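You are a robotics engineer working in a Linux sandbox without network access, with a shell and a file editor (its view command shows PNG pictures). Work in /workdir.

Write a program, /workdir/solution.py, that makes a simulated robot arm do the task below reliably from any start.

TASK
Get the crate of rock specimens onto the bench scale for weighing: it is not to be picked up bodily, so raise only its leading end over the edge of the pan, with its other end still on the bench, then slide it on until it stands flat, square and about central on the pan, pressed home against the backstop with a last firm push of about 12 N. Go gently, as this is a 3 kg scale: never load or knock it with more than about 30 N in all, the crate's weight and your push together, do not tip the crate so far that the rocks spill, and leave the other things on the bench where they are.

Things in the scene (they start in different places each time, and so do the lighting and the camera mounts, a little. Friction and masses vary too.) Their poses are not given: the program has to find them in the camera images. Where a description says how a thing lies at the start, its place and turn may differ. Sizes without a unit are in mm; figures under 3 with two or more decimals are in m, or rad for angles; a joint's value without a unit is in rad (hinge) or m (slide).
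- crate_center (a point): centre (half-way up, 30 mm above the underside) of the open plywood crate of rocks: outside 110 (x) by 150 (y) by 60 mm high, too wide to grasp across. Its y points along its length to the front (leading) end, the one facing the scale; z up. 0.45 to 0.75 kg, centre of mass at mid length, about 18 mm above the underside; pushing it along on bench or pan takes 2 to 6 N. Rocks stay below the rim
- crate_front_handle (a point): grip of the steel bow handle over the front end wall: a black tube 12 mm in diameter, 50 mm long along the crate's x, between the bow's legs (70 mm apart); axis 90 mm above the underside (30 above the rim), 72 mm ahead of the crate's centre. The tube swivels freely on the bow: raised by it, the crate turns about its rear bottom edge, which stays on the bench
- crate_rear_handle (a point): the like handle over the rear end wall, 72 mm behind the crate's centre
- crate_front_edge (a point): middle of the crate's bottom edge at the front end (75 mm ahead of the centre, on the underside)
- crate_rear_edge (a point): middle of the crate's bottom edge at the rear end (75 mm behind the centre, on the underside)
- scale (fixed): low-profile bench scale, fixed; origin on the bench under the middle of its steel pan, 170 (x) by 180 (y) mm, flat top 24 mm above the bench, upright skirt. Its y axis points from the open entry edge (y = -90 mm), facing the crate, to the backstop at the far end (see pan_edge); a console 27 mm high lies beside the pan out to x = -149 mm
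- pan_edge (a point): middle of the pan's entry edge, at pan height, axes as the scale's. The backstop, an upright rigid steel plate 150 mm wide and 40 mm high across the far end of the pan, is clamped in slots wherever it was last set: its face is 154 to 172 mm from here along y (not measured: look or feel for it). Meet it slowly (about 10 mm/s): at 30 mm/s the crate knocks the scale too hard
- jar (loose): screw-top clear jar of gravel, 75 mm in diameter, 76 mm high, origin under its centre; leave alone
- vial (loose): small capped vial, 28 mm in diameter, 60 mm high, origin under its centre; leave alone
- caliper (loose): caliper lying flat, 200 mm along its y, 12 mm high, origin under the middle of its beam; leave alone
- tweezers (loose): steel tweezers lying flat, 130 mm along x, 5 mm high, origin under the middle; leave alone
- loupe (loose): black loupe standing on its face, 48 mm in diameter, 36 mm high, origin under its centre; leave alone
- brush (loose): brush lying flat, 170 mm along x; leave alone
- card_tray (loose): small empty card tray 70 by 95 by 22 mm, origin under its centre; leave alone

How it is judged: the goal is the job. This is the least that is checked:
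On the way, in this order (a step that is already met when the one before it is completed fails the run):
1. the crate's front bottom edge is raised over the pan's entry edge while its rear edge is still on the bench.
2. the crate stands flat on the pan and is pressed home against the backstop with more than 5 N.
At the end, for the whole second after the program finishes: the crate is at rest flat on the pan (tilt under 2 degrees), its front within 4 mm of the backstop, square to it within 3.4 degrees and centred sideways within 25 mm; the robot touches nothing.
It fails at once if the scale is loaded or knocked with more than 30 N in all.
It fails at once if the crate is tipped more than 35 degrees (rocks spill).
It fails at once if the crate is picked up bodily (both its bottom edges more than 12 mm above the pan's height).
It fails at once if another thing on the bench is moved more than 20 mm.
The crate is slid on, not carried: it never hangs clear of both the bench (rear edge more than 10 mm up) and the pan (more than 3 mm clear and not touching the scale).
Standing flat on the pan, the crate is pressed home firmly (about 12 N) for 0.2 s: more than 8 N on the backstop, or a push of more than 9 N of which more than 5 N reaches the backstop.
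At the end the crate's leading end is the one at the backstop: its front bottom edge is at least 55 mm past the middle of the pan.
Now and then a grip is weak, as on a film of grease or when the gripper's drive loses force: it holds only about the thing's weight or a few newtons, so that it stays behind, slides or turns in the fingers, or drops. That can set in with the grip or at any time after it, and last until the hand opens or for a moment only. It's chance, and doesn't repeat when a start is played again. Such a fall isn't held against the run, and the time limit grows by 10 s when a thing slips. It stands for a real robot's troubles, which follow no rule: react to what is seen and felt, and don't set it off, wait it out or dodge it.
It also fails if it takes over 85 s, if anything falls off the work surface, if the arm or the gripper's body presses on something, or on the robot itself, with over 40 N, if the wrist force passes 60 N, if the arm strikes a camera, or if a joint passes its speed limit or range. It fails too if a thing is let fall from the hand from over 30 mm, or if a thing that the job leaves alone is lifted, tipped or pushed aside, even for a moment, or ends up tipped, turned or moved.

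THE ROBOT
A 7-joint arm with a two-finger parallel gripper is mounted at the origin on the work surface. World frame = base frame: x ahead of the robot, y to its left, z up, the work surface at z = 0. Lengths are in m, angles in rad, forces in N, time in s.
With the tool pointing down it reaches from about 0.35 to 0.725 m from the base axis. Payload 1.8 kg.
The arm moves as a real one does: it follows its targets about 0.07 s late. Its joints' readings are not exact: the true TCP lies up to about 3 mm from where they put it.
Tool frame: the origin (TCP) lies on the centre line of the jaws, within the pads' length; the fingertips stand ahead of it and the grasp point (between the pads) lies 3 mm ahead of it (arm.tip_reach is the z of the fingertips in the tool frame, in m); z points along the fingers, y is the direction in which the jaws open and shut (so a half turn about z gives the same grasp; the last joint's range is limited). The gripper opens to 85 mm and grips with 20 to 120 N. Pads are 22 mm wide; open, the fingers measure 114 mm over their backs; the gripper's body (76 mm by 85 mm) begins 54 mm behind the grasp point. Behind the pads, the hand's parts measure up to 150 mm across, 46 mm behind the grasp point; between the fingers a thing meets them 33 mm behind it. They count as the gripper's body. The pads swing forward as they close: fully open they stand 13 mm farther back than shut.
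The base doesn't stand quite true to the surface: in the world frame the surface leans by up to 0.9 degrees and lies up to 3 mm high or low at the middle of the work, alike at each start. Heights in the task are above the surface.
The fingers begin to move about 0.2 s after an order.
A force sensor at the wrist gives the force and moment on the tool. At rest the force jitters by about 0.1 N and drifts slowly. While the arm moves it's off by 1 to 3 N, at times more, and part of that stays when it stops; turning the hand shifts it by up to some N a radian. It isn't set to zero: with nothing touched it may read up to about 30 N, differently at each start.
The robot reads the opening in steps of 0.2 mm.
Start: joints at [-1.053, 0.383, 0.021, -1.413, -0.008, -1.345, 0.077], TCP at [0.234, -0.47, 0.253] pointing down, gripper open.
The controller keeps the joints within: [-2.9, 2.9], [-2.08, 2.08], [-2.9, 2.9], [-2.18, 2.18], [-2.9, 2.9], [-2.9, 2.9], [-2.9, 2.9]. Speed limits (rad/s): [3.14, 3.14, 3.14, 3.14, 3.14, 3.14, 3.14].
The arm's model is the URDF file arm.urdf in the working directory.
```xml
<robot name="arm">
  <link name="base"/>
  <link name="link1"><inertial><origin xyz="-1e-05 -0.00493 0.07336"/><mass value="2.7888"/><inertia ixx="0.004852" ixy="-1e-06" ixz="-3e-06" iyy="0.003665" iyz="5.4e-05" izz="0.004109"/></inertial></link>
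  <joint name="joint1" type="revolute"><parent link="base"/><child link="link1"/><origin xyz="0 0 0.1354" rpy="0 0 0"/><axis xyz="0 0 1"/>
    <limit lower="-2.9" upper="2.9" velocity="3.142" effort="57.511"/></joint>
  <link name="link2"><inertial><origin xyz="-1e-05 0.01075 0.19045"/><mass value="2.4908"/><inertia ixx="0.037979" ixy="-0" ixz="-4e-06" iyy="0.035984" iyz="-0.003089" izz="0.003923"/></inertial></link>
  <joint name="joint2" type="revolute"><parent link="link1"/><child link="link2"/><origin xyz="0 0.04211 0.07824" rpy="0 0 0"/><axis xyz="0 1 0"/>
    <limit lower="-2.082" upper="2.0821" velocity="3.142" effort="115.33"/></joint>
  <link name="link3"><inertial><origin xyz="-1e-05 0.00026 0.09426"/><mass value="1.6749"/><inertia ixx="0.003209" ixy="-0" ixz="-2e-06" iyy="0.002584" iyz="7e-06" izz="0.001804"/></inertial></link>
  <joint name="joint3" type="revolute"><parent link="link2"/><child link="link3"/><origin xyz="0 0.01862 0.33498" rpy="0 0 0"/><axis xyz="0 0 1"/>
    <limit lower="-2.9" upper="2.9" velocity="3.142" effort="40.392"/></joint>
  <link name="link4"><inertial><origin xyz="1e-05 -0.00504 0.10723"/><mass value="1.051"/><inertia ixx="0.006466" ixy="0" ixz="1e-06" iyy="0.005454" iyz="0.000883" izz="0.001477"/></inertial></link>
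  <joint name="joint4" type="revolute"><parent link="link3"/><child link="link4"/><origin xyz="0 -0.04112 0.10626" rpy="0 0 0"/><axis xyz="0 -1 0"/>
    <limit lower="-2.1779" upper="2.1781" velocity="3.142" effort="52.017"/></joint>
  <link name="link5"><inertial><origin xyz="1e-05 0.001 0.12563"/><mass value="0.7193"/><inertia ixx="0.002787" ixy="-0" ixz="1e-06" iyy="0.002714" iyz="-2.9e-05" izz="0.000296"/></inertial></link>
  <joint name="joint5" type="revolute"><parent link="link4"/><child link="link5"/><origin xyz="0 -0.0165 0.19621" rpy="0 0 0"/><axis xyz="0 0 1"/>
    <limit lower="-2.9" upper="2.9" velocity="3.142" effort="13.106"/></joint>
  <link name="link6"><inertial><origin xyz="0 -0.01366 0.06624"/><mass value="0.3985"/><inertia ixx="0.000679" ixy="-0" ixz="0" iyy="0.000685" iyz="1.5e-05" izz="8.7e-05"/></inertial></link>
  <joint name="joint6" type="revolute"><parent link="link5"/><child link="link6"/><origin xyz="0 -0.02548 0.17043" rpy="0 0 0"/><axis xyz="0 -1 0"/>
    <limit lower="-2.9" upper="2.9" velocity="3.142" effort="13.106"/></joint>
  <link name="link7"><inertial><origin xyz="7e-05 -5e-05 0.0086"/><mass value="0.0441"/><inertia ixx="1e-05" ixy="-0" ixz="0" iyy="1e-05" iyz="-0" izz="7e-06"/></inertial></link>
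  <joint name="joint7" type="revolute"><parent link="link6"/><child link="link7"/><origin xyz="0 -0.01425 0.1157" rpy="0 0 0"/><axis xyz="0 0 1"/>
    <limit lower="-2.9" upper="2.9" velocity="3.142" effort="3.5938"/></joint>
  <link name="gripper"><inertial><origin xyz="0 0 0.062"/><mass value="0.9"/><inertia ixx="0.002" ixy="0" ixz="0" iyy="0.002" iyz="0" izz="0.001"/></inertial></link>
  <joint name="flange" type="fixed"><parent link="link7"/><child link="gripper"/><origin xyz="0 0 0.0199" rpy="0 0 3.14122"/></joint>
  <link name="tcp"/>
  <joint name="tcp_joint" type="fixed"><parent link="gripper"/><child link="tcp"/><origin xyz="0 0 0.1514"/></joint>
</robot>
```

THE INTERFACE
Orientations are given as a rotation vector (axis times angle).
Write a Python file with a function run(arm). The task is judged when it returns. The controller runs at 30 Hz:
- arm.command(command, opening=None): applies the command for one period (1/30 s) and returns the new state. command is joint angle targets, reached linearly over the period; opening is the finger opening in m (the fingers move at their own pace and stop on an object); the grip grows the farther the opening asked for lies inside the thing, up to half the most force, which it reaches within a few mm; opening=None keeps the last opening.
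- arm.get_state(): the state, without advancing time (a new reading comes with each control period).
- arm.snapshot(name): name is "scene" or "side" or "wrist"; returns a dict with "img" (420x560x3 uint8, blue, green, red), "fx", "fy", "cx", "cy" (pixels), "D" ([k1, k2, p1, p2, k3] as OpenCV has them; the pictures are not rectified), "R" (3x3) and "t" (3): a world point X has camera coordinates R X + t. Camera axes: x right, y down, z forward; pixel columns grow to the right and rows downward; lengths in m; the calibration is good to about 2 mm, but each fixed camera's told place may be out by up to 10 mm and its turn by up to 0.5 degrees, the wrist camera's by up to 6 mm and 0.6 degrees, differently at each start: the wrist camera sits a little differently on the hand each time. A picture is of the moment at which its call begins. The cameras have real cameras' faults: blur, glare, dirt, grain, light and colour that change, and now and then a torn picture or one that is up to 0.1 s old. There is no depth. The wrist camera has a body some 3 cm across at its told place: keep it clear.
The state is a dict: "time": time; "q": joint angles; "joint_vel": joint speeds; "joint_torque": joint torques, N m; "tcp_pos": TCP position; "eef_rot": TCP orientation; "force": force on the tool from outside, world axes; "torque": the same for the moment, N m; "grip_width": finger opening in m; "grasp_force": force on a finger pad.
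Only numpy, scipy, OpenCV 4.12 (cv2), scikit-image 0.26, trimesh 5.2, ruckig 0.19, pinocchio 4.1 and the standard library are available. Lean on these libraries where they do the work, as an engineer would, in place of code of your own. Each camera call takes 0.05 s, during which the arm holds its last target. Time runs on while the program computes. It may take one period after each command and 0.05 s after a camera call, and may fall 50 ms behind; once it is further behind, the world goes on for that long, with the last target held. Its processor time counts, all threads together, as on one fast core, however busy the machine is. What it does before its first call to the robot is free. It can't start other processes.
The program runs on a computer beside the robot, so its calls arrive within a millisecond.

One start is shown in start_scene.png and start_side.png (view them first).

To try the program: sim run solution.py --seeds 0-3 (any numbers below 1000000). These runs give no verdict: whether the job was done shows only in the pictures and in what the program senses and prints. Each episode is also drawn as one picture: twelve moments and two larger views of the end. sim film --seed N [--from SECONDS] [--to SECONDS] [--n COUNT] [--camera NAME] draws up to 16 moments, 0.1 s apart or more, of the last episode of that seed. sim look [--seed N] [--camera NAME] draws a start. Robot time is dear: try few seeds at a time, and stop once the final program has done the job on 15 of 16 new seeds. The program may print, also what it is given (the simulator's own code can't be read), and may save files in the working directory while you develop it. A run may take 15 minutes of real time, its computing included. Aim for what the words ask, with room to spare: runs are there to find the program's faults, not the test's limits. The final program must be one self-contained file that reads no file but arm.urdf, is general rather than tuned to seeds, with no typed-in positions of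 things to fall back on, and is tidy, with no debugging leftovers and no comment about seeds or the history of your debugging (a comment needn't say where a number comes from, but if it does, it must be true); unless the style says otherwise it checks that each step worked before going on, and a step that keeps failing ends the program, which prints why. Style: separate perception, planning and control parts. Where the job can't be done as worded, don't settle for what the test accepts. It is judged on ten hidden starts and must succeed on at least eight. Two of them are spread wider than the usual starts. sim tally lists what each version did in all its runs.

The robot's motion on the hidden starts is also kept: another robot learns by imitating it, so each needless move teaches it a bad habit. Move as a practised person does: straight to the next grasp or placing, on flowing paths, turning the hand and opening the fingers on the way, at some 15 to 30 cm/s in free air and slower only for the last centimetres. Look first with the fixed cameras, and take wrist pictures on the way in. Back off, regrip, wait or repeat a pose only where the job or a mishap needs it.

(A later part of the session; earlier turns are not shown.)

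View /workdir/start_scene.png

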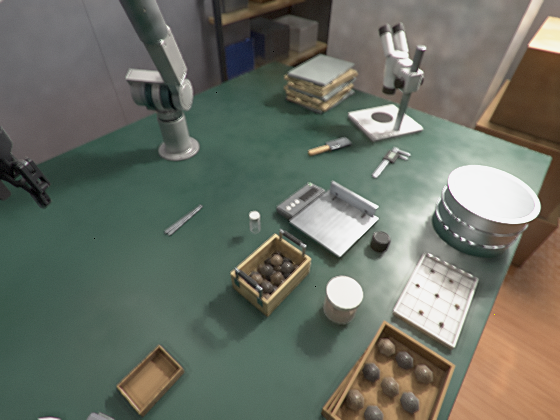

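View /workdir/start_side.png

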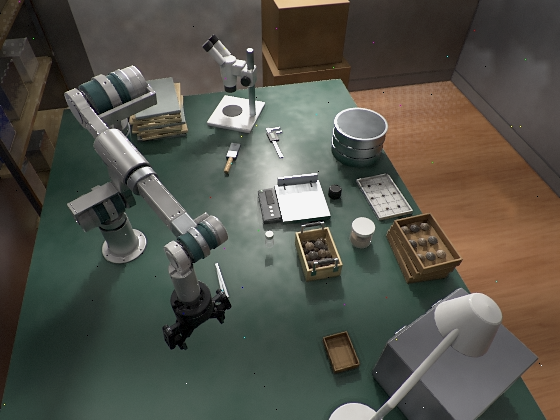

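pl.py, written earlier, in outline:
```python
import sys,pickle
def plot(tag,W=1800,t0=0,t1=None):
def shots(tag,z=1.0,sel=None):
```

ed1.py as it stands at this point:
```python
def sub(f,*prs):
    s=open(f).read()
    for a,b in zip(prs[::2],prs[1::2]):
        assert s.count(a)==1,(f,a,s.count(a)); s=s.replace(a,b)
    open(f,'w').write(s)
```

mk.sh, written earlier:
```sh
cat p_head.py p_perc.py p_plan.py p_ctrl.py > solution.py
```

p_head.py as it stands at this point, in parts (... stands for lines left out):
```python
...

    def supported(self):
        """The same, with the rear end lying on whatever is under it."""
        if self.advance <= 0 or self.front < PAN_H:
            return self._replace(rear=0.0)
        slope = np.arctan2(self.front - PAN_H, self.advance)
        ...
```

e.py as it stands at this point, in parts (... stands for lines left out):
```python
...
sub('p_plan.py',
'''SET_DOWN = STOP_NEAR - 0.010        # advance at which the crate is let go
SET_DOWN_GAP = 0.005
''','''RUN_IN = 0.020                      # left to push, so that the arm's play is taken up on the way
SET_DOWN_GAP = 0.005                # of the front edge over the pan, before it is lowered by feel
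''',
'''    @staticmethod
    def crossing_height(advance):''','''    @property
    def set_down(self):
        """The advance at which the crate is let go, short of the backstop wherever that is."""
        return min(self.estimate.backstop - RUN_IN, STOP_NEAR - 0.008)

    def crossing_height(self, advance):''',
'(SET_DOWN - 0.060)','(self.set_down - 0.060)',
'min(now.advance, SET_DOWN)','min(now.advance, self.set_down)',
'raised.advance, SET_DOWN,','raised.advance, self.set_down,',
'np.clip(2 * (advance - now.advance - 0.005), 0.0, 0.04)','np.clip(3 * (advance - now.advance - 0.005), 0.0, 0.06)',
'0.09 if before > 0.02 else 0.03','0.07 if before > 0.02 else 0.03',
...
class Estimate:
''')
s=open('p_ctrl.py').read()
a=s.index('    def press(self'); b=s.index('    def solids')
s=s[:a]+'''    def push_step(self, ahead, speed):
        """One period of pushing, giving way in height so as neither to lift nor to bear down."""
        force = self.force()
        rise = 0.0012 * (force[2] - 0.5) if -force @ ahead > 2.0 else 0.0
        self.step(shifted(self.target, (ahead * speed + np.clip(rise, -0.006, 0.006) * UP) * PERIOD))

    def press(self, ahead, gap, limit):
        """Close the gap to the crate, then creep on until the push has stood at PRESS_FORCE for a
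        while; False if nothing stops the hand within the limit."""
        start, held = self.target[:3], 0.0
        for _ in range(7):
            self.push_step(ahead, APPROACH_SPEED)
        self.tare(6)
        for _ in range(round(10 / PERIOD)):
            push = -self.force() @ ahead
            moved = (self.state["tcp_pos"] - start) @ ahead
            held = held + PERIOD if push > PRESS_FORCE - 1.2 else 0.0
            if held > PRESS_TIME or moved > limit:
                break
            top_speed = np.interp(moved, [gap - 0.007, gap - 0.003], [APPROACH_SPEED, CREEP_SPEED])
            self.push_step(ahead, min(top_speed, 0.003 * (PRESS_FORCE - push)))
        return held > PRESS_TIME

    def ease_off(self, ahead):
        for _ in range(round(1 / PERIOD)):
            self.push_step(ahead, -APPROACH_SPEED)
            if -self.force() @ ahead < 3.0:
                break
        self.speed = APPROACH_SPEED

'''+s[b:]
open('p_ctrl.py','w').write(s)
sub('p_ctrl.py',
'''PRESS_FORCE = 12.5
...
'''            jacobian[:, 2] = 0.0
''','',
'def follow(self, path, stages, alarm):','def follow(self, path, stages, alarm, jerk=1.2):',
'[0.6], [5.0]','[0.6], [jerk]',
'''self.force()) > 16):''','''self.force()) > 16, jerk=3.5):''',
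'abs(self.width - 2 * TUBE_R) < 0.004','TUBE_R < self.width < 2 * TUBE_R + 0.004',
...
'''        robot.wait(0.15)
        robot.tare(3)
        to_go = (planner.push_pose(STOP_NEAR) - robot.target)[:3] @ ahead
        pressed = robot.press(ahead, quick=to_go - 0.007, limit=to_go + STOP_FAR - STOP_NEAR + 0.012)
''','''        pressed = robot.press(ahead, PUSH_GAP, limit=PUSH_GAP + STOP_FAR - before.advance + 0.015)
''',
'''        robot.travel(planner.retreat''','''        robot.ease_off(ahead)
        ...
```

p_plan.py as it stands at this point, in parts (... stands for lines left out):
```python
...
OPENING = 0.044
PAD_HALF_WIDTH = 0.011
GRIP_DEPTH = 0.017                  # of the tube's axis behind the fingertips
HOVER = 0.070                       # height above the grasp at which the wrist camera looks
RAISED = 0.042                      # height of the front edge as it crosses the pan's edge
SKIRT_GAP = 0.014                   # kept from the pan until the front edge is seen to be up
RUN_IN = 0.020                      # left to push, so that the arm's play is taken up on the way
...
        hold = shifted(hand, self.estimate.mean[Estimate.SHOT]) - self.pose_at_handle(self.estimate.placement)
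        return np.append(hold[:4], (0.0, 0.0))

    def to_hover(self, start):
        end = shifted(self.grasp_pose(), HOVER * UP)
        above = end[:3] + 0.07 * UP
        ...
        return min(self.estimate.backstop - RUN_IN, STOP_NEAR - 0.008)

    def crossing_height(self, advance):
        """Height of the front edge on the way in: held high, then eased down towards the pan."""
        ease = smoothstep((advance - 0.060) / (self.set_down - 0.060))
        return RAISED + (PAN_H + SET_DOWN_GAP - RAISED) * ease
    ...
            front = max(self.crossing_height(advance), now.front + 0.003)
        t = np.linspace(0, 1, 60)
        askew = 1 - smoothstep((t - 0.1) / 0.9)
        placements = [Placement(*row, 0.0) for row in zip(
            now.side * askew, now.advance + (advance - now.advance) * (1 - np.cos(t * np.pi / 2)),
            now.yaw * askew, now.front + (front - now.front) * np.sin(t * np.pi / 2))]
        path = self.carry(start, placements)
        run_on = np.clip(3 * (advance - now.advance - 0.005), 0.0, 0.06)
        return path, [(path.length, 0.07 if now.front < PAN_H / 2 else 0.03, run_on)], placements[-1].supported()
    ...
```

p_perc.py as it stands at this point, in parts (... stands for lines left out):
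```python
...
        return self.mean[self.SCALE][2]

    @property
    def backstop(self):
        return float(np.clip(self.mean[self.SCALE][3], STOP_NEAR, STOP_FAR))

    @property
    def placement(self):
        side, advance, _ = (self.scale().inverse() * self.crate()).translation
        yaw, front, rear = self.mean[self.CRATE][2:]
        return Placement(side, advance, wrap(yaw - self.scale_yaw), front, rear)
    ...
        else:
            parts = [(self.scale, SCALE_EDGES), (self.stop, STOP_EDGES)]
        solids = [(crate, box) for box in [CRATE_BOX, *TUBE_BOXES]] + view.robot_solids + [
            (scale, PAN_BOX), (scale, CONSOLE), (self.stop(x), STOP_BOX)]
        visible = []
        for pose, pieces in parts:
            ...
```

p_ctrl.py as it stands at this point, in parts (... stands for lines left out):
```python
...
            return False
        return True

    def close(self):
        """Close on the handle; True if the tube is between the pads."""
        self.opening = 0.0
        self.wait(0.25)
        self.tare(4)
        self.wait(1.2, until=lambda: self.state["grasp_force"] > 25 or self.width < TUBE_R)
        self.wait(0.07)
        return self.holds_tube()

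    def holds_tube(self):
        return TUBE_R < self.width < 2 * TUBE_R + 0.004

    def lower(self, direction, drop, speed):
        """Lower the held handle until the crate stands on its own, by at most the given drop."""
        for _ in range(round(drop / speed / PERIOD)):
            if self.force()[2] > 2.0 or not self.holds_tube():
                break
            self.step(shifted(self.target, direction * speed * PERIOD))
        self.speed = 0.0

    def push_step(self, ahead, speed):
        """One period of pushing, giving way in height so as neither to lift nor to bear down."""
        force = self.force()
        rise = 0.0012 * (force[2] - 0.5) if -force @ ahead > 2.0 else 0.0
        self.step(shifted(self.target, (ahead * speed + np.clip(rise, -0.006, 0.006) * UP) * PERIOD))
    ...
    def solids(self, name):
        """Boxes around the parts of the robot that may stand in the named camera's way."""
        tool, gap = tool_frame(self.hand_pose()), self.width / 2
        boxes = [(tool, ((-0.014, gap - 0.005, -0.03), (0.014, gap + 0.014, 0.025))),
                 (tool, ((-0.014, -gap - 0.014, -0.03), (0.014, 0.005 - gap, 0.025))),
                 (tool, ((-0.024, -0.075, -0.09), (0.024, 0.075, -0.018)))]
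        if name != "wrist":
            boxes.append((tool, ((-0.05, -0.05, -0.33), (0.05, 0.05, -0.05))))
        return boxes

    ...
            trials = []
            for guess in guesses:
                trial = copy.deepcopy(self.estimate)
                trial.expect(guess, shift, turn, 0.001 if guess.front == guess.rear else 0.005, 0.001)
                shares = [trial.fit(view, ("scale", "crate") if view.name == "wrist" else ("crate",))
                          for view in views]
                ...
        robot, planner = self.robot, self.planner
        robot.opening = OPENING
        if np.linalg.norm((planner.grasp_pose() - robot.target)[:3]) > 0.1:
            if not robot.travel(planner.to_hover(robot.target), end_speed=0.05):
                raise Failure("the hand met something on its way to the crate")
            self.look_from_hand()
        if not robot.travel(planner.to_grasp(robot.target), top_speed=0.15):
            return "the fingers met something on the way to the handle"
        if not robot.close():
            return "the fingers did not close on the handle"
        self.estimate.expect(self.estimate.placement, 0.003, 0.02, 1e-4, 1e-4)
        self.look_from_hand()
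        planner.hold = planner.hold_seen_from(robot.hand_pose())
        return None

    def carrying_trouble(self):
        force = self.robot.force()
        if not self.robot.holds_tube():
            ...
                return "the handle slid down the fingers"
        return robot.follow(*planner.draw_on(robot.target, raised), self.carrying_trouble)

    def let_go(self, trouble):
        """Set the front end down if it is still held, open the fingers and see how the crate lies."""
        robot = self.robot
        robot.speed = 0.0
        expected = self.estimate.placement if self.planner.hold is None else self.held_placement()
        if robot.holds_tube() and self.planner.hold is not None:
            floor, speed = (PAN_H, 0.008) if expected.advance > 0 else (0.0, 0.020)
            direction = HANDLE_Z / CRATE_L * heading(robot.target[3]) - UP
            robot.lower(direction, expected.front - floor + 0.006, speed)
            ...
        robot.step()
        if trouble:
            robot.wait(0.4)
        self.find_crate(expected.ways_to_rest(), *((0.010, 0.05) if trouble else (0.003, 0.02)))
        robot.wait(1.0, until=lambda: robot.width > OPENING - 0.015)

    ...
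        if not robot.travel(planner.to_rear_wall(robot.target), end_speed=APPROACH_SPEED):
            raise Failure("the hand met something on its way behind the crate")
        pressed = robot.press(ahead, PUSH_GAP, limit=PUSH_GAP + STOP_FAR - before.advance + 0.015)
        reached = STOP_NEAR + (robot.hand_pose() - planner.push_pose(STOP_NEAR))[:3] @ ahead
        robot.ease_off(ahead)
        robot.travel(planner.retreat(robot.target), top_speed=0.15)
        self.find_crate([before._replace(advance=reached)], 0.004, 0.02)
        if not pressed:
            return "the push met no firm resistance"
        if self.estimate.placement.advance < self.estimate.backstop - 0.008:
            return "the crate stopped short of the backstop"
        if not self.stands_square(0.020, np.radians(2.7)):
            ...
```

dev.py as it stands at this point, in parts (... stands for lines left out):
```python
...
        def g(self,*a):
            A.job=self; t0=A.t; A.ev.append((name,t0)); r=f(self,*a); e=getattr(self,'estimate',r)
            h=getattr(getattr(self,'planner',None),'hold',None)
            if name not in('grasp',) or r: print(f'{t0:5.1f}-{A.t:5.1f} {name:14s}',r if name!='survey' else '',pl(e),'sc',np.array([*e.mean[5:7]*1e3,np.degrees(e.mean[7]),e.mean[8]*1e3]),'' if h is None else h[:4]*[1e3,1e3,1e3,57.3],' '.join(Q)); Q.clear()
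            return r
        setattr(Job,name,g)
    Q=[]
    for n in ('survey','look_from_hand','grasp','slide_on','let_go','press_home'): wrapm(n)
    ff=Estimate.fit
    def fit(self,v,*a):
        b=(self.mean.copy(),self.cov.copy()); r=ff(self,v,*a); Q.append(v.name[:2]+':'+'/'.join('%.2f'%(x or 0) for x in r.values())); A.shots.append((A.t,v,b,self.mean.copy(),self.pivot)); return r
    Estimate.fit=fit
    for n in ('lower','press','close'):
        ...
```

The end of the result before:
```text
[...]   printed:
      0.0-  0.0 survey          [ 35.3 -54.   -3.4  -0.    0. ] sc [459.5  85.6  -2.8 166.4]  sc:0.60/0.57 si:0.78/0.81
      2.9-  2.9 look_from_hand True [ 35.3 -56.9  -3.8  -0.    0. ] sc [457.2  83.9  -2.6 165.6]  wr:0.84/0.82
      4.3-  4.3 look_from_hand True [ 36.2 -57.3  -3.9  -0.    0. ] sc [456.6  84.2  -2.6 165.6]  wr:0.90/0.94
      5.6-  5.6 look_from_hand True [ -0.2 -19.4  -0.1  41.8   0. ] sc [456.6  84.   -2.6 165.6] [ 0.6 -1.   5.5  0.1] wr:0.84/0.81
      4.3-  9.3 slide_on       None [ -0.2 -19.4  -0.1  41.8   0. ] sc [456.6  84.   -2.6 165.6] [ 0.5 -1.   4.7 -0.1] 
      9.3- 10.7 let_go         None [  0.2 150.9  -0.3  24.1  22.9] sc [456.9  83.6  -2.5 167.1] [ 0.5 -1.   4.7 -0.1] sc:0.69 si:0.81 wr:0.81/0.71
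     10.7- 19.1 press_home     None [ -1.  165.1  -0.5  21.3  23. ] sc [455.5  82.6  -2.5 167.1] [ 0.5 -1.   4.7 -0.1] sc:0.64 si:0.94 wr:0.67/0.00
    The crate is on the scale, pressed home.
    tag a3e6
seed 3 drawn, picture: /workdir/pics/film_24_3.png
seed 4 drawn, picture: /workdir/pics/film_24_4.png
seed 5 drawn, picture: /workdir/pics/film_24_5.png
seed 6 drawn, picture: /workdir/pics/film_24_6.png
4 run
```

```bash
cd /workdir; python3 -c "
from pl import *
cv2.imwrite('p.png',np.vstack([plot(t)[:580] for t in '9419 77d9 c323 a3e6'.split()]))
cv2.imwrite('w.png',grid(sum([shots(t,.85,lambda t,d:d['name']=='wrist' and t>3) for t in '9419 77d9 c323 a3e6'.split()],[]),4))
"
```

View /workdir/p.png

View /workdir/w.png

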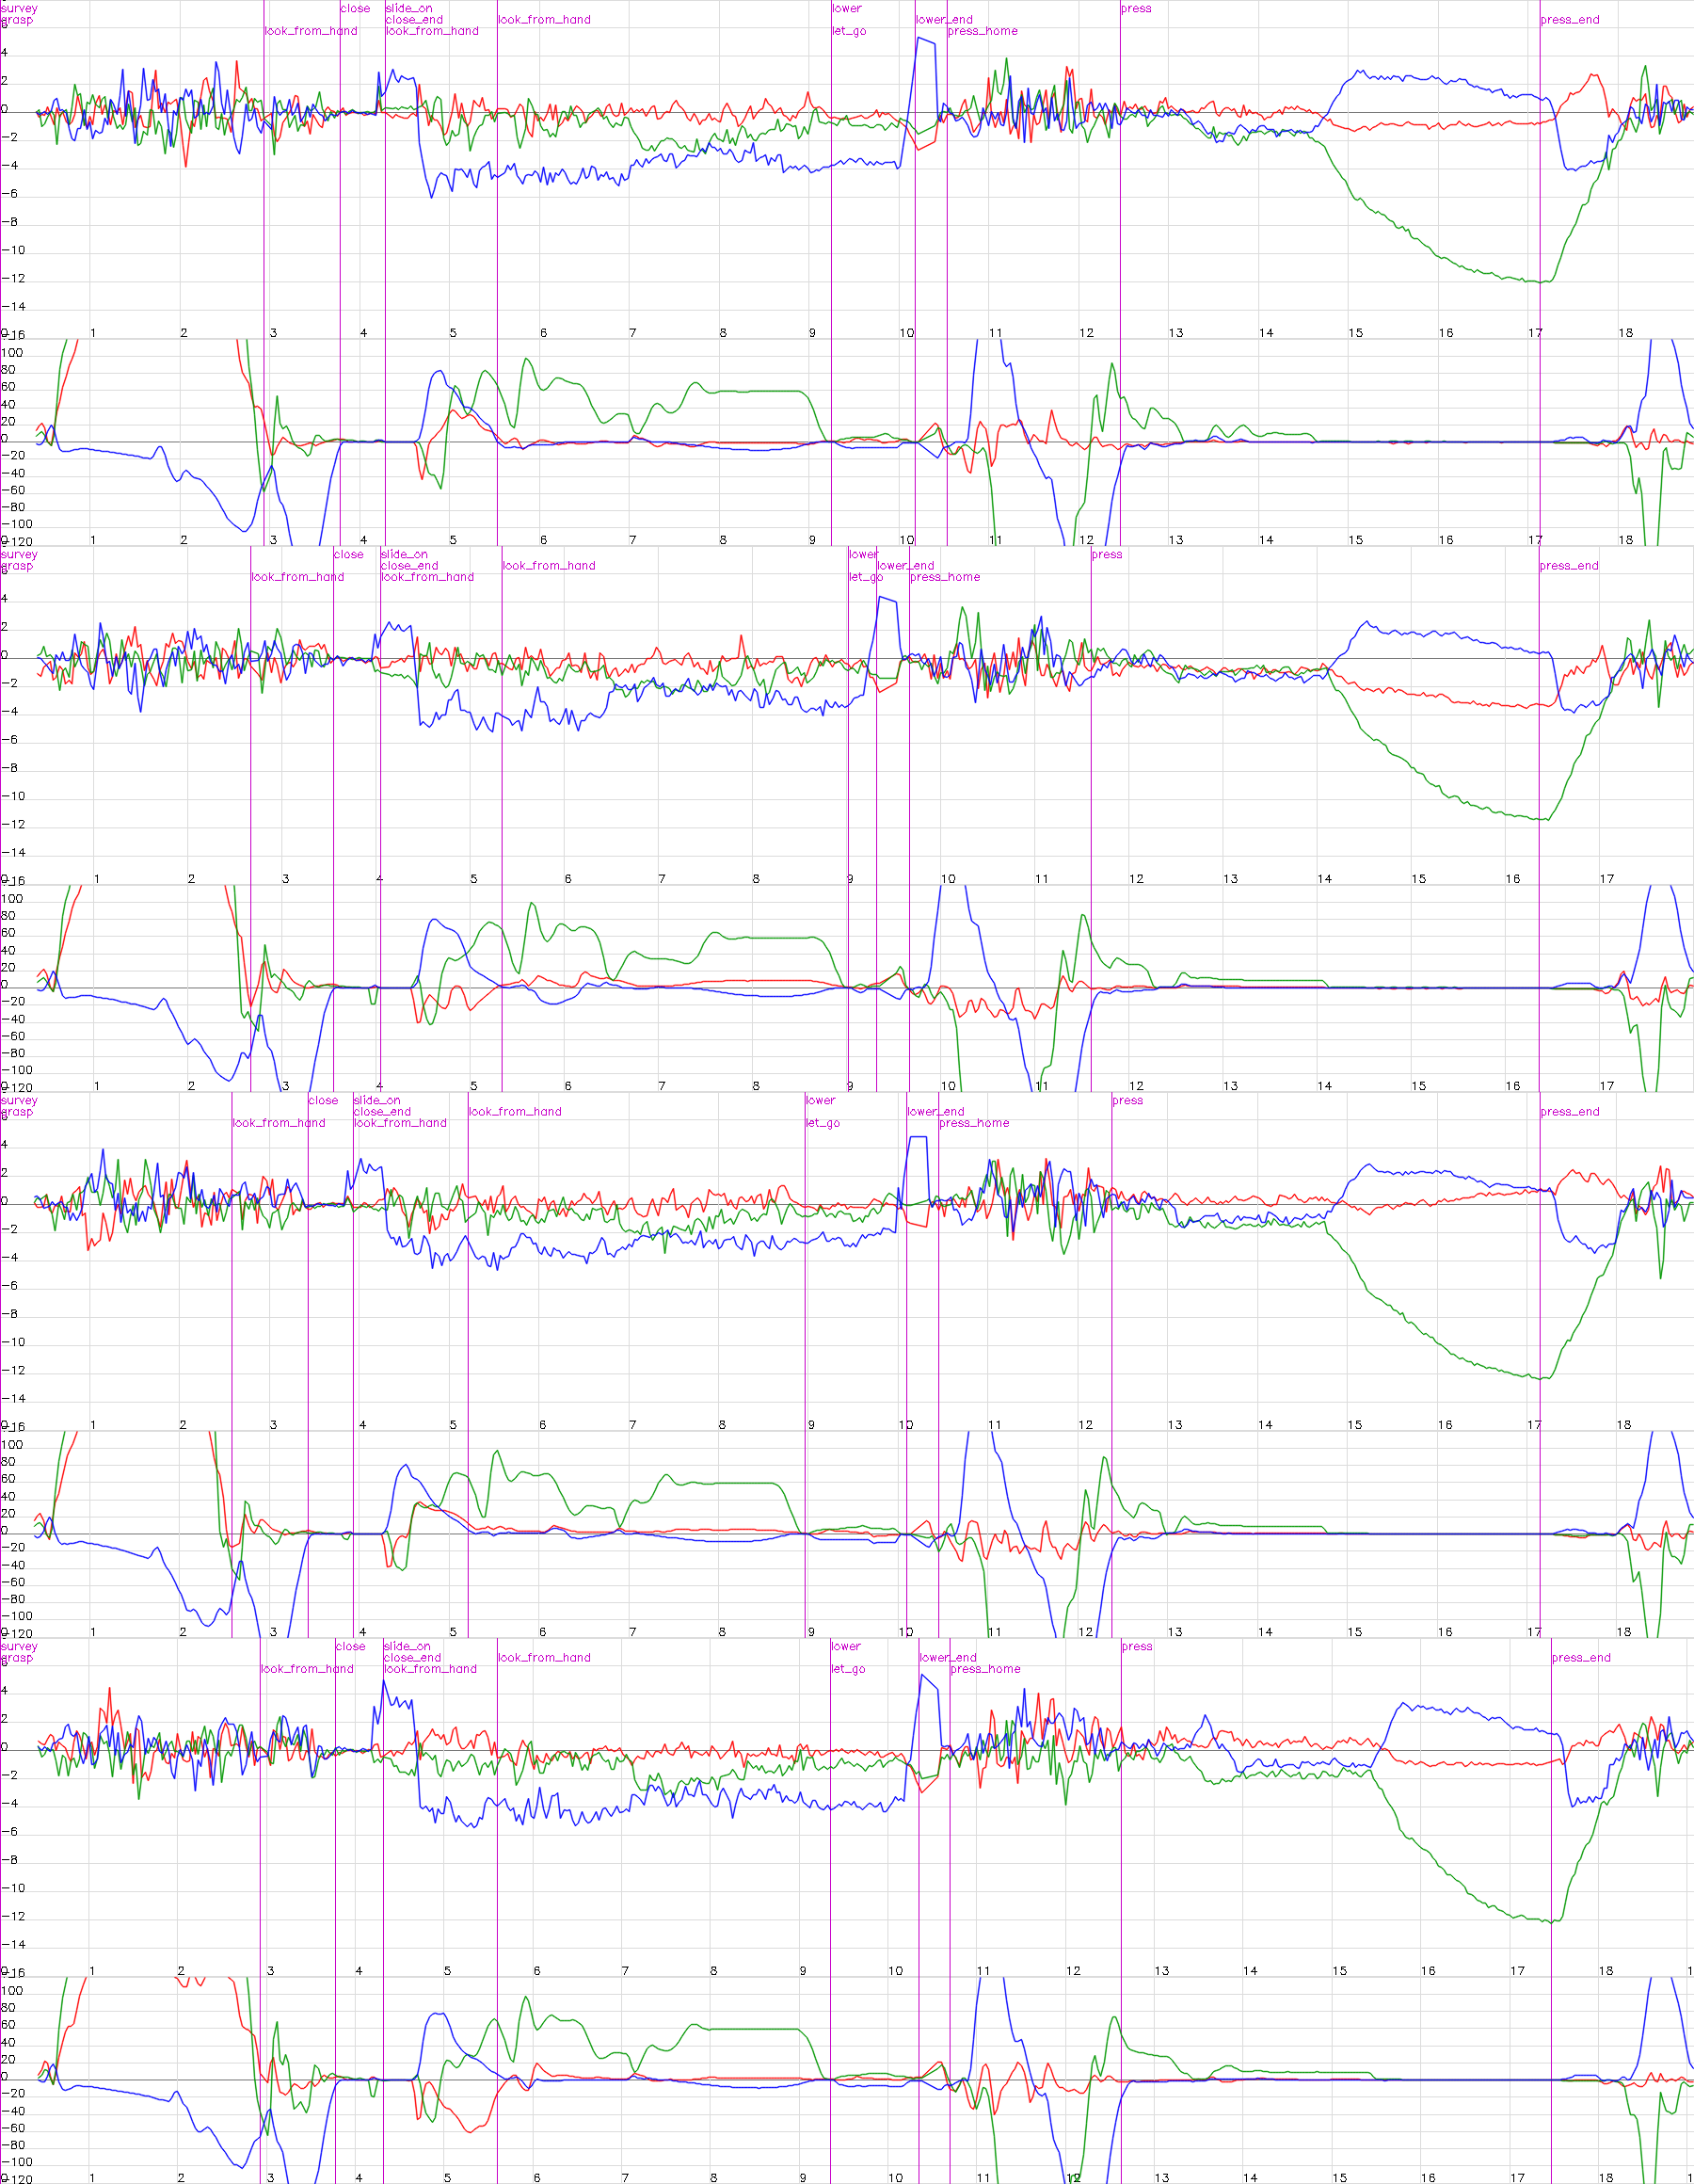

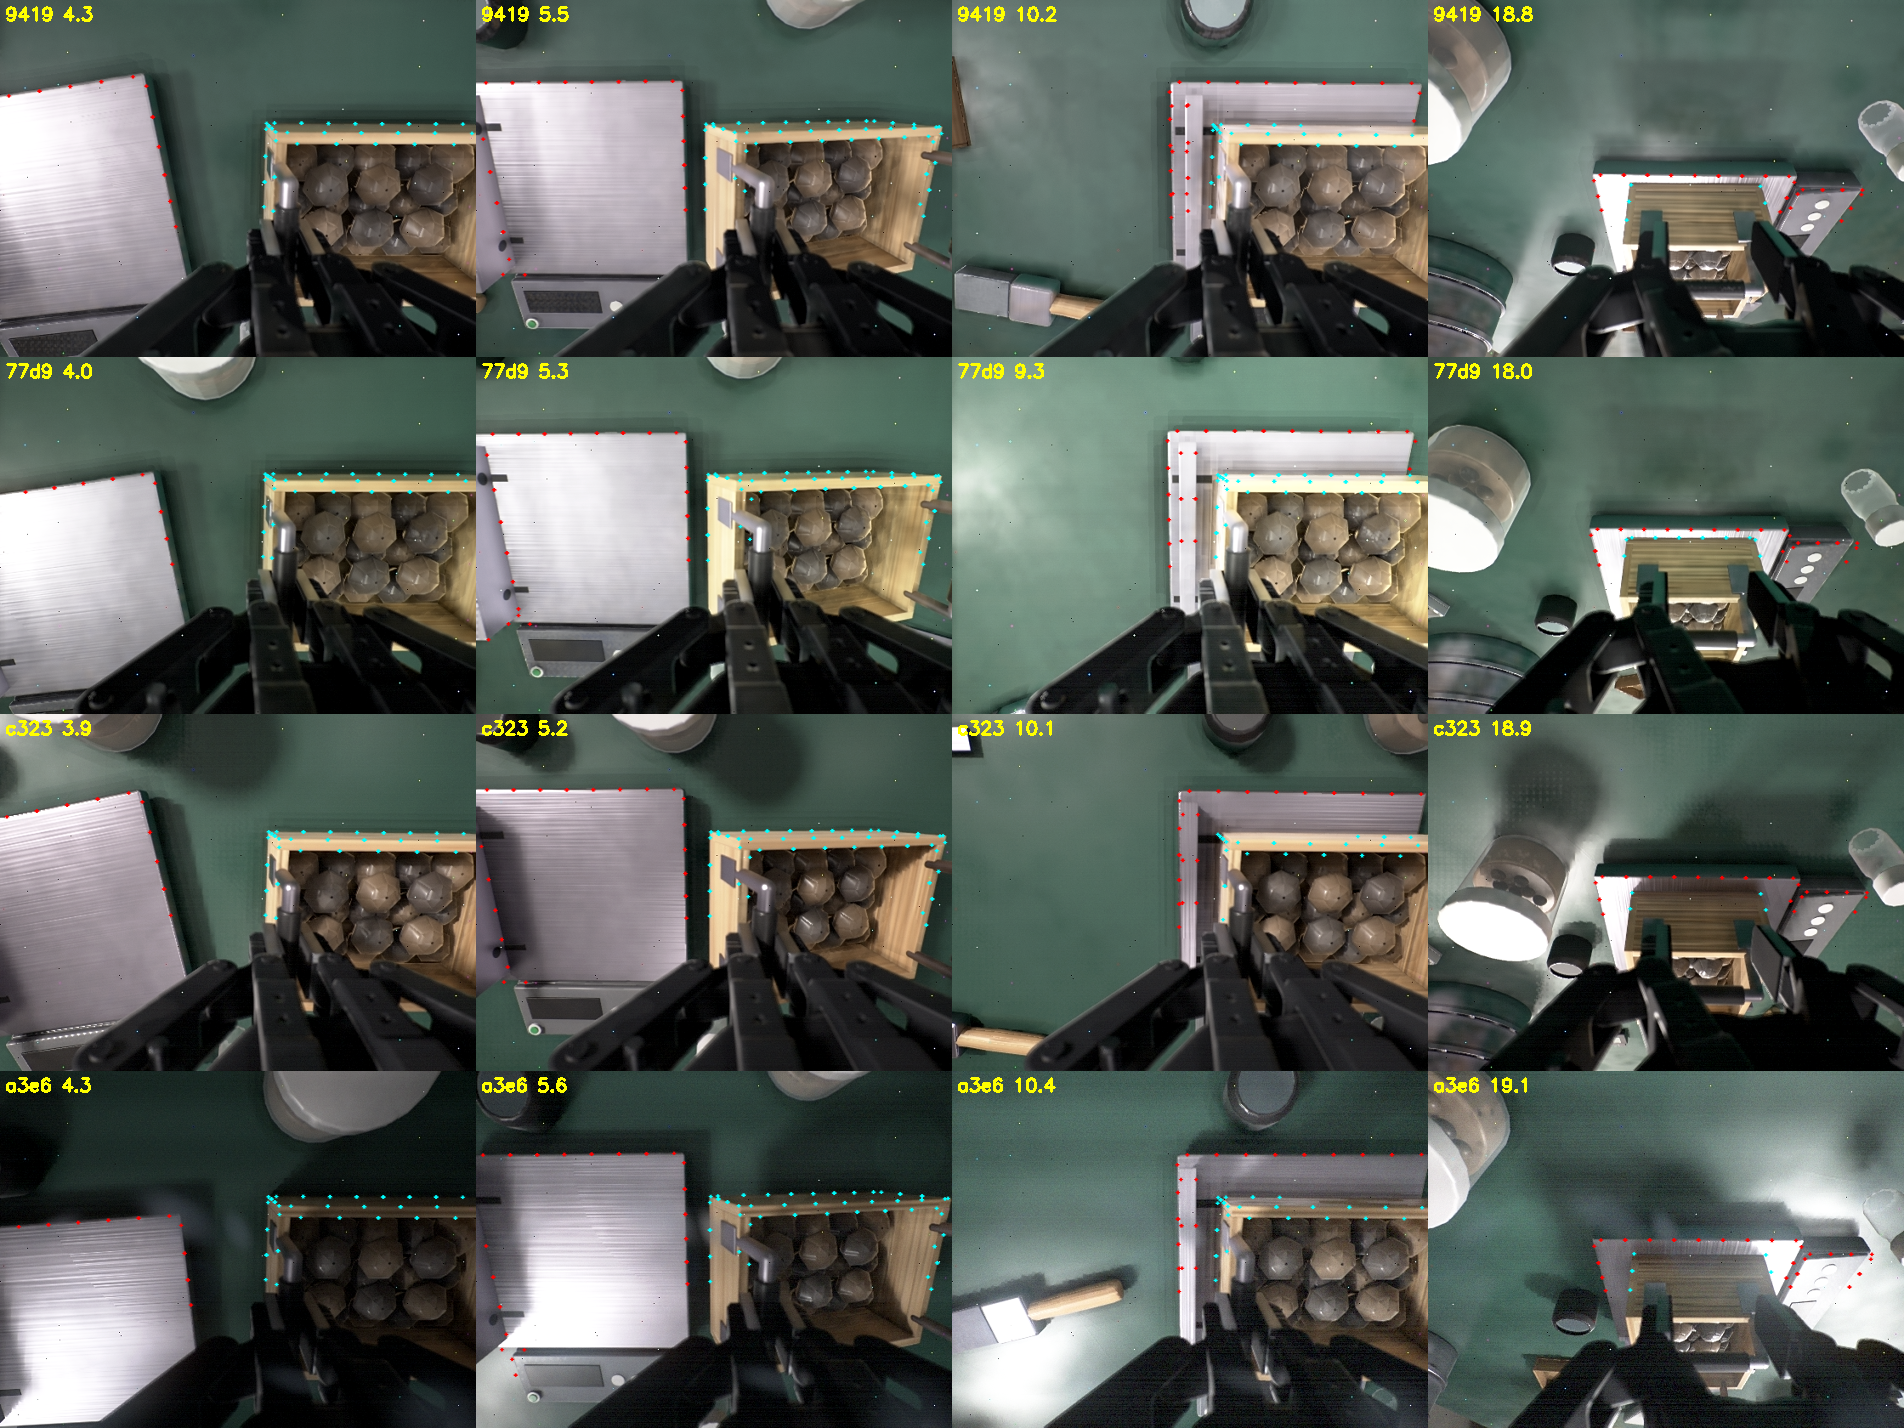

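```bash
cd /workdir; cat > e.py <<'E'
from ed1 import sub
def between(f,a,b,new):
    s=open(f).read(); i=s.index(a); j=s.index(b,i); open(f,'w').write(s[:i]+new+s[j:])
sub('p_head.py','if self.advance <= 0 or self.front < PAN_H:','if self.advance <= 0 or (self.front < PAN_H and self.advance < CRATE_L / 2):')
sub('p_plan.py',
'RUN_IN = 0.020                      # left to push, so that the arm\'s play is taken up on the way\n',
'SET_DOWN = STOP_NEAR - 0.013        # advance at which it is let go, short of any backstop setting\n',
'HOVER = 0.070                       # height above the grasp at which the wrist camera looks\n',
'''LOOK_HEIGHT, LOOK_SHORT = 0.080, 0.040  # where the wrist camera looks, on the way to the grasp
OVER_HANDLE = 0.045                 # height above the grasp at which the fingertips clear the tube
''',
'(self.set_down - 0.060)','(SET_DOWN - 0.060)','min(now.advance, self.set_down)','min(now.advance, SET_DOWN)','raised.advance, self.set_down,','raised.advance, SET_DOWN,',
'''        placements = [Placement(*row, 0.0) for row in zip(
            now.side * askew, now.advance + (advance - now.advance) * (1 - np.cos(t * np.pi / 2)),
            now.yaw * askew, now.front + (front - now.front) * np.sin(t * np.pi / 2))]
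''','''        early, late = np.sin(t * np.pi / 2), 1 - np.cos(t * np.pi / 2)
        placements = [Placement(*row, 0.0) for row in zip(
            now.side * askew, now.advance + (advance - now.advance) * (late if advance > now.advance else early),
            now.yaw * askew, now.front + (front - now.front) * early)]
''')
between('p_plan.py','    @property\n    def set_down','        """Height of the front','    @staticmethod\n    def crossing_height(advance):\n')
between('p_plan.py','    def to_hover','    def carry','''    def to_look(self, start):
        """Towards the handle, as far as the place where the wrist camera looks at it."""
        grasp = self.grasp_pose()
        back = np.append((start - grasp)[:2], 0.0)
        end = shifted(grasp, LOOK_HEIGHT * UP + LOOK_SHORT * back / np.linalg.norm(back))
        arrive = end[:3] + 1.5 * (end[:3] - grasp[:3] - OVER_HANDLE * UP)
        leave = np.append((0.6 * start[:3] + 0.4 * arrive)[:2], max(start[2], arrive[2]))
        return curve(start, [leave, arrive], end, turning=(0.0, 0.85))

    def to_grasp(self, start):
        end = self.grasp_pose()
        offset = start[:3] - end[:3]
        guides = [end[:3] + OVER_HANDLE * UP, end[:3] + 0.030 * UP]
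        if offset[2] < 0.030:
            between_jaws = abs(offset @ heading(end[3])) < 0.012
            lifted = np.append(start[:2], end[2] + 1.3 * OVER_HANDLE)
            guides = [] if between_jaws else [lifted, lifted, *guides]
        return curve(start, guides, end, turning=(0.0, 0.7))

''')
between('p_perc.py','    @property\n    def backstop','    @property\n    def placement','')
sub('p_perc.py',
'(scale, PAN_BOX), (scale, CONSOLE)','(scale * frame((0, 0, -0.003)), PAN_BOX), (scale, CONSOLE)')
between('p_ctrl.py','    def close(self)','    def push_step','''    def close(self):
        """Close the fingers until they stop; the force is zeroed before they begin to move."""
        self.opening = 0.0
        self.wait(0.23)
        self.tare(4)
        self.wait(0.8, until=lambda: self.grips_firmly() or self.width < 2 * TUBE_R)
        self.wait(0.1)

    def holds_tube(self):
        return TUBE_R < self.width < 2 * TUBE_R + 0.004

    def grips_firmly(self):
        return self.state["grasp_force"] > 20

    def lower(self, direction, drop, speed):
        """Lower the held handle until the crate stands on its own, by at most the given drop."""
        standing = np.clip(self.force(4)[2] + 3.0, 1.5, 5.0)
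        for _ in range(round(drop / speed / PERIOD)):
            if self.force()[2] > standing or not self.holds_tube():
                break
            self.step(shifted(self.target, direction * speed * PERIOD))

''')
between('p_ctrl.py','    def press(self','    def solids','''    def press(self, ahead, gap, limit):
        """Close the gap to the crate, creep on until the push has stood at PRESS_FORCE for a while,
        and ease off the way it came. Returns where the hand was stopped, or None if it wasn't."""
        start, held, trail = self.target[:3], 0.0, []
        for _ in range(7):
            self.push_step(ahead, APPROACH_SPEED)
        self.tare(6)
        for _ in range(round(14 / PERIOD)):
            push = -self.force() @ ahead
            moved = (self.state["tcp_pos"] - start) @ ahead
            held = held + PERIOD if push > PRESS_FORCE - 1.2 else 0.0
            if held > PRESS_TIME or moved > limit:
                break
            if not held:
                trail.append(self.target)
            top_speed = np.interp(moved, [gap - 0.007, gap - 0.003], [APPROACH_SPEED, CREEP_SPEED])
            self.push_step(ahead, min(top_speed, 0.005 * (PRESS_FORCE - push)))
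        stopped = self.hand_pose() if held > PRESS_TIME else None
        for pose in trail[::-3][:25]:
            self.step(pose)
            if -self.force() @ ahead < 4.0:
                break
        self.speed = APPROACH_SPEED
        return stopped

''')
between('p_ctrl.py','        boxes = [(tool','        if name != "wrist"','''        boxes = [(tool, ((-0.014, gap - 0.005, -0.03), (0.014, gap + 0.014, 0.025))),
                 (tool, ((-0.014, -gap - 0.014, -0.03), (0.014, 0.005 - gap, 0.025))),
                 (tool, ((-0.021, -gap - 0.035, -0.09), (0.021, gap + 0.035, -0.020))),
                 (tool, ((-0.018, -0.075, -0.09), (0.018, 0.075, -0.035)))]
''')
sub('p_ctrl.py',
'0.001 if guess.front == guess.rear else 0.005, 0.001)','3e-4 if guess.front == guess.rear else 0.004, 3e-4)',
'robot.travel(planner.to_hover(robot.target), end_speed=0.05)','robot.travel(planner.to_look(robot.target), end_speed=0.07)',
'''        if not robot.close():
            return "the fingers did not close on the handle"
''','''        robot.close()
        if not (robot.holds_tube() and robot.grips_firmly()):
            return "the fingers got no firm hold of the handle"
''',
'[0.6], [jerk]','[0.55], [jerk]',
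'0.008) if expected.advance > 0 else (0.0, 0.020)','0.008) if expected.advance > 0 else (0.0, 0.025)',
'(0.003, 0.02)))','(0.002, 0.02)))',
'''        pressed = robot.press(''','''        stopped = robot.press(''',
'''        reached = STOP_NEAR + (robot.hand_pose() - planner.push_pose(STOP_NEAR))[:3] @ ahead
        robot.ease_off(ahead)
''','''        hand = robot.hand_pose() if stopped is None else stopped
        reached = (hand - planner.push_pose(0.0))[:3] @ ahead
''','if not pressed:','if stopped is None:',
'self.estimate.backstop - 0.008','STOP_NEAR - 0.005')
between('p_ctrl.py','    def carrying_trouble','    def let_go','''    def holding_trouble(self):
        if not self.robot.holds_tube():
            return "the handle slipped in the fingers"
        if np.linalg.norm(self.robot.force()) > 14.0:
            return "the crate caught on something"
        if not self.robot.grips_firmly() and self.held_placement().advance < -SKIRT_GAP:
            return "the grip went weak"
        return None

    def drawing_trouble(self):
        return "the front end touched down early" if self.robot.force()[2] > 5.0 else self.holding_trouble()

    def raising_trouble(self):
        """See whether the crate came up with the hand, before it is drawn over the pan's edge."""
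        for _ in range(3):
            view = self.robot.view("wrist")
            view.hand_velocity = np.zeros(3)        # the crate travels with the camera
            held, trial = self.held_placement(), copy.deepcopy(self.estimate)
            trial.expect(held, 0.002, 0.025, 0.008, 1e-4)
            if mean_share([trial.fit(view, ("crate",))], "crate") > SEEN:
                seen = trial.placement
                if held.front - seen.front > 0.008 or abs(seen.yaw - held.yaw) > np.radians(2.5):
                    return "the handle shifted in the fingers"
                return None
        return "the raised crate could not be made out"

    def slide_on(self):
        """With the handle held, bring the crate over the pan; returns what went wrong, if anything."""
        robot, planner = self.robot, self.planner
        path, stages, raised = planner.raise_front(robot.target)
        return (robot.follow(path, stages, self.holding_trouble)
                or (self.raising_trouble() if raised.advance < 0 else None)
                or robot.follow(*planner.draw_on(robot.target, raised), self.drawing_trouble))

''')
sub('dev.py',"Q.append(v.name[:2]+':'+'/'.join('%.2f'%(x or 0) for x in r.values()))","Q.append(v.name[:2]+':'+'/'.join('%.2f'%(x or 0) for x in r.values())+(f' seen{pl(self)} held{np.array(A.job.held_placement())*[1e3,1e3,57.3,1e3,1e3]}' if A.ev[-1][0]=='raising_trouble' else ''))",
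"'look_from_hand','grasp'","'look_from_hand','raising_trouble','grasp'",
"if name not in('grasp',) or r:","if name not in('grasp','slide_on') or r:")
E
python3 e.py; sh mk.sh; sim run dev.py --seeds 7-12 | tee out.txt | grep -v drawn
```

```text
seed 7: ran (21.63 s, 0.28 s of it while the program computed)
  peaks (forces smoothed over 0.04 s; joint_speed as a share of its limit): {'wrist_N': 13.66, 'joint_speed': 0.33}
  printed:
      0.0-  0.0 survey          [-21.9 -44.7   7.6   0.    0. ] sc [563.5 121.4  -5.6 171.6]  sc:0.66/0.67 si:0.78/0.80
      3.0-  3.0 look_from_hand True [-22.5 -44.5   7.5   0.    0. ] sc [565.6 118.   -5.5 171.2]  wr:0.71/0.78
      4.5-  4.5 look_from_hand True [-21.  -46.3   7.3   0.    0. ] sc [565.  119.6  -5.4 171.6]  wr:0.91/0.92
      5.7-  5.7 raising_trouble None [-21.  -46.3   7.3   0.    0. ] sc [565.  119.6  -5.4 171.6] [ 0.4 -2.4  6.2  0.1] wr:0.74 seen[ -0.7 -17.5   0.3  40.4  -0. ] held[ -0.4 -17.9   0.2  43.2   0. ]
      9.3- 10.7 let_go         None [  0.9 143.6  -0.4  24.   24. ] sc [564.8 118.9  -5.3 172.5] [ 0.4 -2.4  6.2  0.1] sc:0.67 si:0.72 wr:0.80/0.84
     10.7- 20.2 press_home     None [ -0.7 171.3   0.5  25.3  24.1] sc [565.6 118.1  -5.3 172.4] [ 0.4 -2.4  6.2  0.1] sc:0.71 si:0.74 wr:0.70/0.79
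    The crate is on the scale, pressed home.
    tag 20eb
seed 8: ran (20.87 s, 0.26 s of it while the program computed)
  peaks (forces smoothed over 0.04 s; joint_speed as a share of its limit): {'wrist_N': 12.06, 'joint_speed': 0.34}
  printed:
      0.0-  0.0 survey          [ 25.1 -63.   -2.9  -0.    0. ] sc [559.9  87.3   5.6 162.2]  sc:0.66/0.75 si:0.77/0.75
      2.9-  2.9 look_from_hand True [ 26.2 -68.9  -3.    0.   -0. ] sc [555.2  95.5   5.4 160.5]  wr:0.72/0.79
      4.4-  4.4 look_from_hand True [ 26.7 -69.   -3.3   0.   -0. ] sc [554.9  96.    5.5 160.6]  wr:0.86/0.92
      5.8-  5.8 raising_trouble None [ 26.7 -69.   -3.3   0.   -0. ] sc [554.9  96.    5.5 160.6] [-0.   1.6  5.   0.5] wr:0.85 seen[ -0.1 -17.7   0.3  41.9   0. ] held[ -0.1 -17.9  -0.   42.    0. ]
      9.4- 10.5 let_go         None [  1.4 141.    0.   24.   24. ] sc [554.6  97.    5.5 159.4] [-0.   1.6  5.   0.5] sc:0.67 si:0.72 wr:0.90/0.77
     10.5- 19.4 press_home     None [ -0.  158.9   0.2  25.4  24. ] sc [552.9  98.    5.5 159.4] [-0.   1.6  5.   0.5] sc:0.68 si:0.77 wr:0.76/0.85
    The crate is on the scale, pressed home.
    tag f896
seed 9: ran (20.37 s, 0.28 s of it while the program computed)
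  peaks (forces smoothed over 0.04 s; joint_speed as a share of its limit): {'wrist_N': 12.13, 'joint_speed': 0.37}
  printed:
      0.0-  0.0 survey          [ -0.2 -45.3   9.4   0.   -0. ] sc [624.2  22.7   5.4 156.7]  sc:0.74/0.73 si:0.73/0.76
      2.9-  2.9 look_from_hand True [ -0.7 -45.5   9.4   0.   -0. ] sc [628.4  16.9   5.4 155. ]  wr:0.72/0.76
      4.4-  4.4 look_from_hand True [  1.7 -44.5   9.4   0.   -0. ] sc [626.9  16.2   5.3 155.2]  wr:0.82/0.89
      5.5-  5.5 raising_trouble None [  1.7 -44.5   9.4   0.   -0. ] sc [626.9  16.2   5.3 155.2] [ 0.5 -2.4  6.7  0.2] wr:0.87 seen[  0.  -20.    0.7  44.    0. ] held[ -0.  -21.2   0.5  41.4   0. ]
      9.2- 10.6 let_go         None [  0.8 144.2   0.   24.   24. ] sc [626.8  15.3   5.3 155. ] [ 0.5 -2.4  6.7  0.2] sc:0.70 si:0.75 wr:0.85/0.65
     10.6- 18.9 press_home     None [ -1.  154.6   0.4  23.9  24. ] sc [627.1  14.2   5.2 155. ] [ 0.5 -2.4  6.7  0.2] sc:0.66 si:0.69 wr:0.62/0.43
    The crate is on the scale, pressed home.
    tag 9dfc
seed 10: ran (20.7 s, 0.25 s of it while the program computed)
  peaks (forces smoothed over 0.04 s; joint_speed as a share of its limit): {'wrist_N': 12.65, 'joint_speed': 0.31}
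  printed:
      0.0-  0.0 survey          [ -9.1 -80.2   8.1   0.   -0. ] sc [558.1 -87.2  -7.2 167.5]  sc:0.75/0.85 si:0.68/0.82
      2.3-  2.3 look_from_hand True [-10.5 -79.5   7.8   0.   -0. ] sc [556.  -88.   -6.9 167.7]  wr:0.73/0.70
      3.8-  3.8 look_from_hand True [ -9.3 -75.1   7.8   0.   -0. ] sc [555.3 -91.2  -7.  167.8]  wr:0.87/0.96
      5.2-  5.2 raising_trouble None [ -9.3 -75.1   7.8   0.   -0. ] sc [555.3 -91.2  -7.  167.8] [-1.1 -3.9  6.6  0.1] wr:0.87 seen[  0.2 -17.3   0.2  45.    0. ] held[ -0.2 -18.5   0.1  42.3   0. ]
      8.8- 10.2 let_go         None [  0.1 148.5   0.2  24.   24. ] sc [555.1 -94.3  -7.  167.4] [-1.1 -3.9  6.6  0.1] sc:0.69 si:0.74 wr:0.81/0.70
     10.2- 19.2 press_home     None [ -1.1 167.6   0.4  23.7  24. ] sc [555.5 -95.6  -7.  167.3] [-1.1 -3.9  6.6  0.1] sc:0.73 si:0.51 wr:0.68/0.79
    The crate is on the scale, pressed home.
    tag ca25
seed 11: ran (20.52 s, 0.21 s of it while the program computed)
  peaks (forces smoothed over 0.04 s; joint_speed as a share of its limit): {'wrist_N': 12.62, 'joint_speed': 0.36}
  printed:
      0.0-  0.0 survey          [-11.7 -44.6  -7.9   0.    0. ] sc [498.7  99.2  -9.5 167.2]  sc:0.72/0.81 si:0.63/0.58
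      2.7-  2.7 look_from_hand True [-10.  -45.5  -8.1   0.    0. ] sc [496.7 101.   -9.6 169.3]  wr:0.72/0.76
      4.3-  4.3 look_from_hand True [ -8.9 -46.2  -7.8   0.    0. ] sc [496.3 101.9  -9.6 169. ]  wr:0.86/0.93
      5.3-  5.3 raising_trouble None [ -8.9 -46.2  -7.8   0.    0. ] sc [496.3 101.9  -9.6 169. ] [0.4 2.4 5.9 0.2] wr:0.84 seen[  0.9 -18.5  -0.6  44.3  -0. ] held[  0.2 -19.1  -0.5  43.7   0. ]
      9.0- 10.2 let_go         None [ -0.4 142.1  -0.3  24.1  23.9] sc [496.7 101.8  -9.6 168.5] [0.4 2.4 5.9 0.2] sc:0.75 si:0.61 wr:0.74/0.66
     10.2- 19.1 press_home     None [ -1.5 167.8   0.3  24.6  24. ] sc [498.3 102.9  -9.6 168.6] [0.4 2.4 5.9 0.2] sc:0.67 si:0.00 wr:0.66/0.92
    The crate is on the scale, pressed home.
    tag 6c8a
seed 12: ran (19.82 s, 0.21 s of it while the program computed)
  peaks (forces smoothed over 0.04 s; joint_speed as a share of its limit): {'wrist_N': 12.05, 'joint_speed': 0.36}
  printed:
      0.0-  0.0 survey          [  1.3 -74.4  -8.9   0.    0. ] sc [580.9  62.7  -6.1 156. ]  sc:0.83/0.74 si:0.87/0.81
      2.7-  2.7 look_from_hand True [  2.9 -76.   -8.7   0.   -0. ] sc [581.9  62.2  -6.5 155.8]  wr:0.75/0.79
      4.2-  4.2 look_from_hand True [  3.2 -76.4  -9.1   0.   -0. ] sc [581.8  62.3  -6.5 155.8]  wr:0.81/0.97
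      5.5-  5.5 raising_trouble None [  3.2 -76.4  -9.1   0.   -0. ] sc [581.8  62.3  -6.5 155.8] [-0.  -1.6  5.2  0.3] wr:0.81 seen[ -0.1 -17.6  -0.1  44.4   0. ] held[ -0.  -18.4  -0.1  43.1   0. ]
      9.2- 10.3 let_go         None [  0.4 142.3  -0.2  24.1  24. ] sc [581.7  62.2  -6.5 155.4] [-0.  -1.6  5.2  0.3] sc:0.72 si:0.73 wr:0.82/0.70
     10.3- 18.4 press_home     None [ -0.8 152.8  -0.1  26.5  23.9] sc [580.7  61.8  -6.5 155.3] [-0.  -1.6  5.2  0.3] sc:0.70 si:0.78 wr:0.82/0.74
    The crate is on the scale, pressed home.
    tag 64bd
6 run
```

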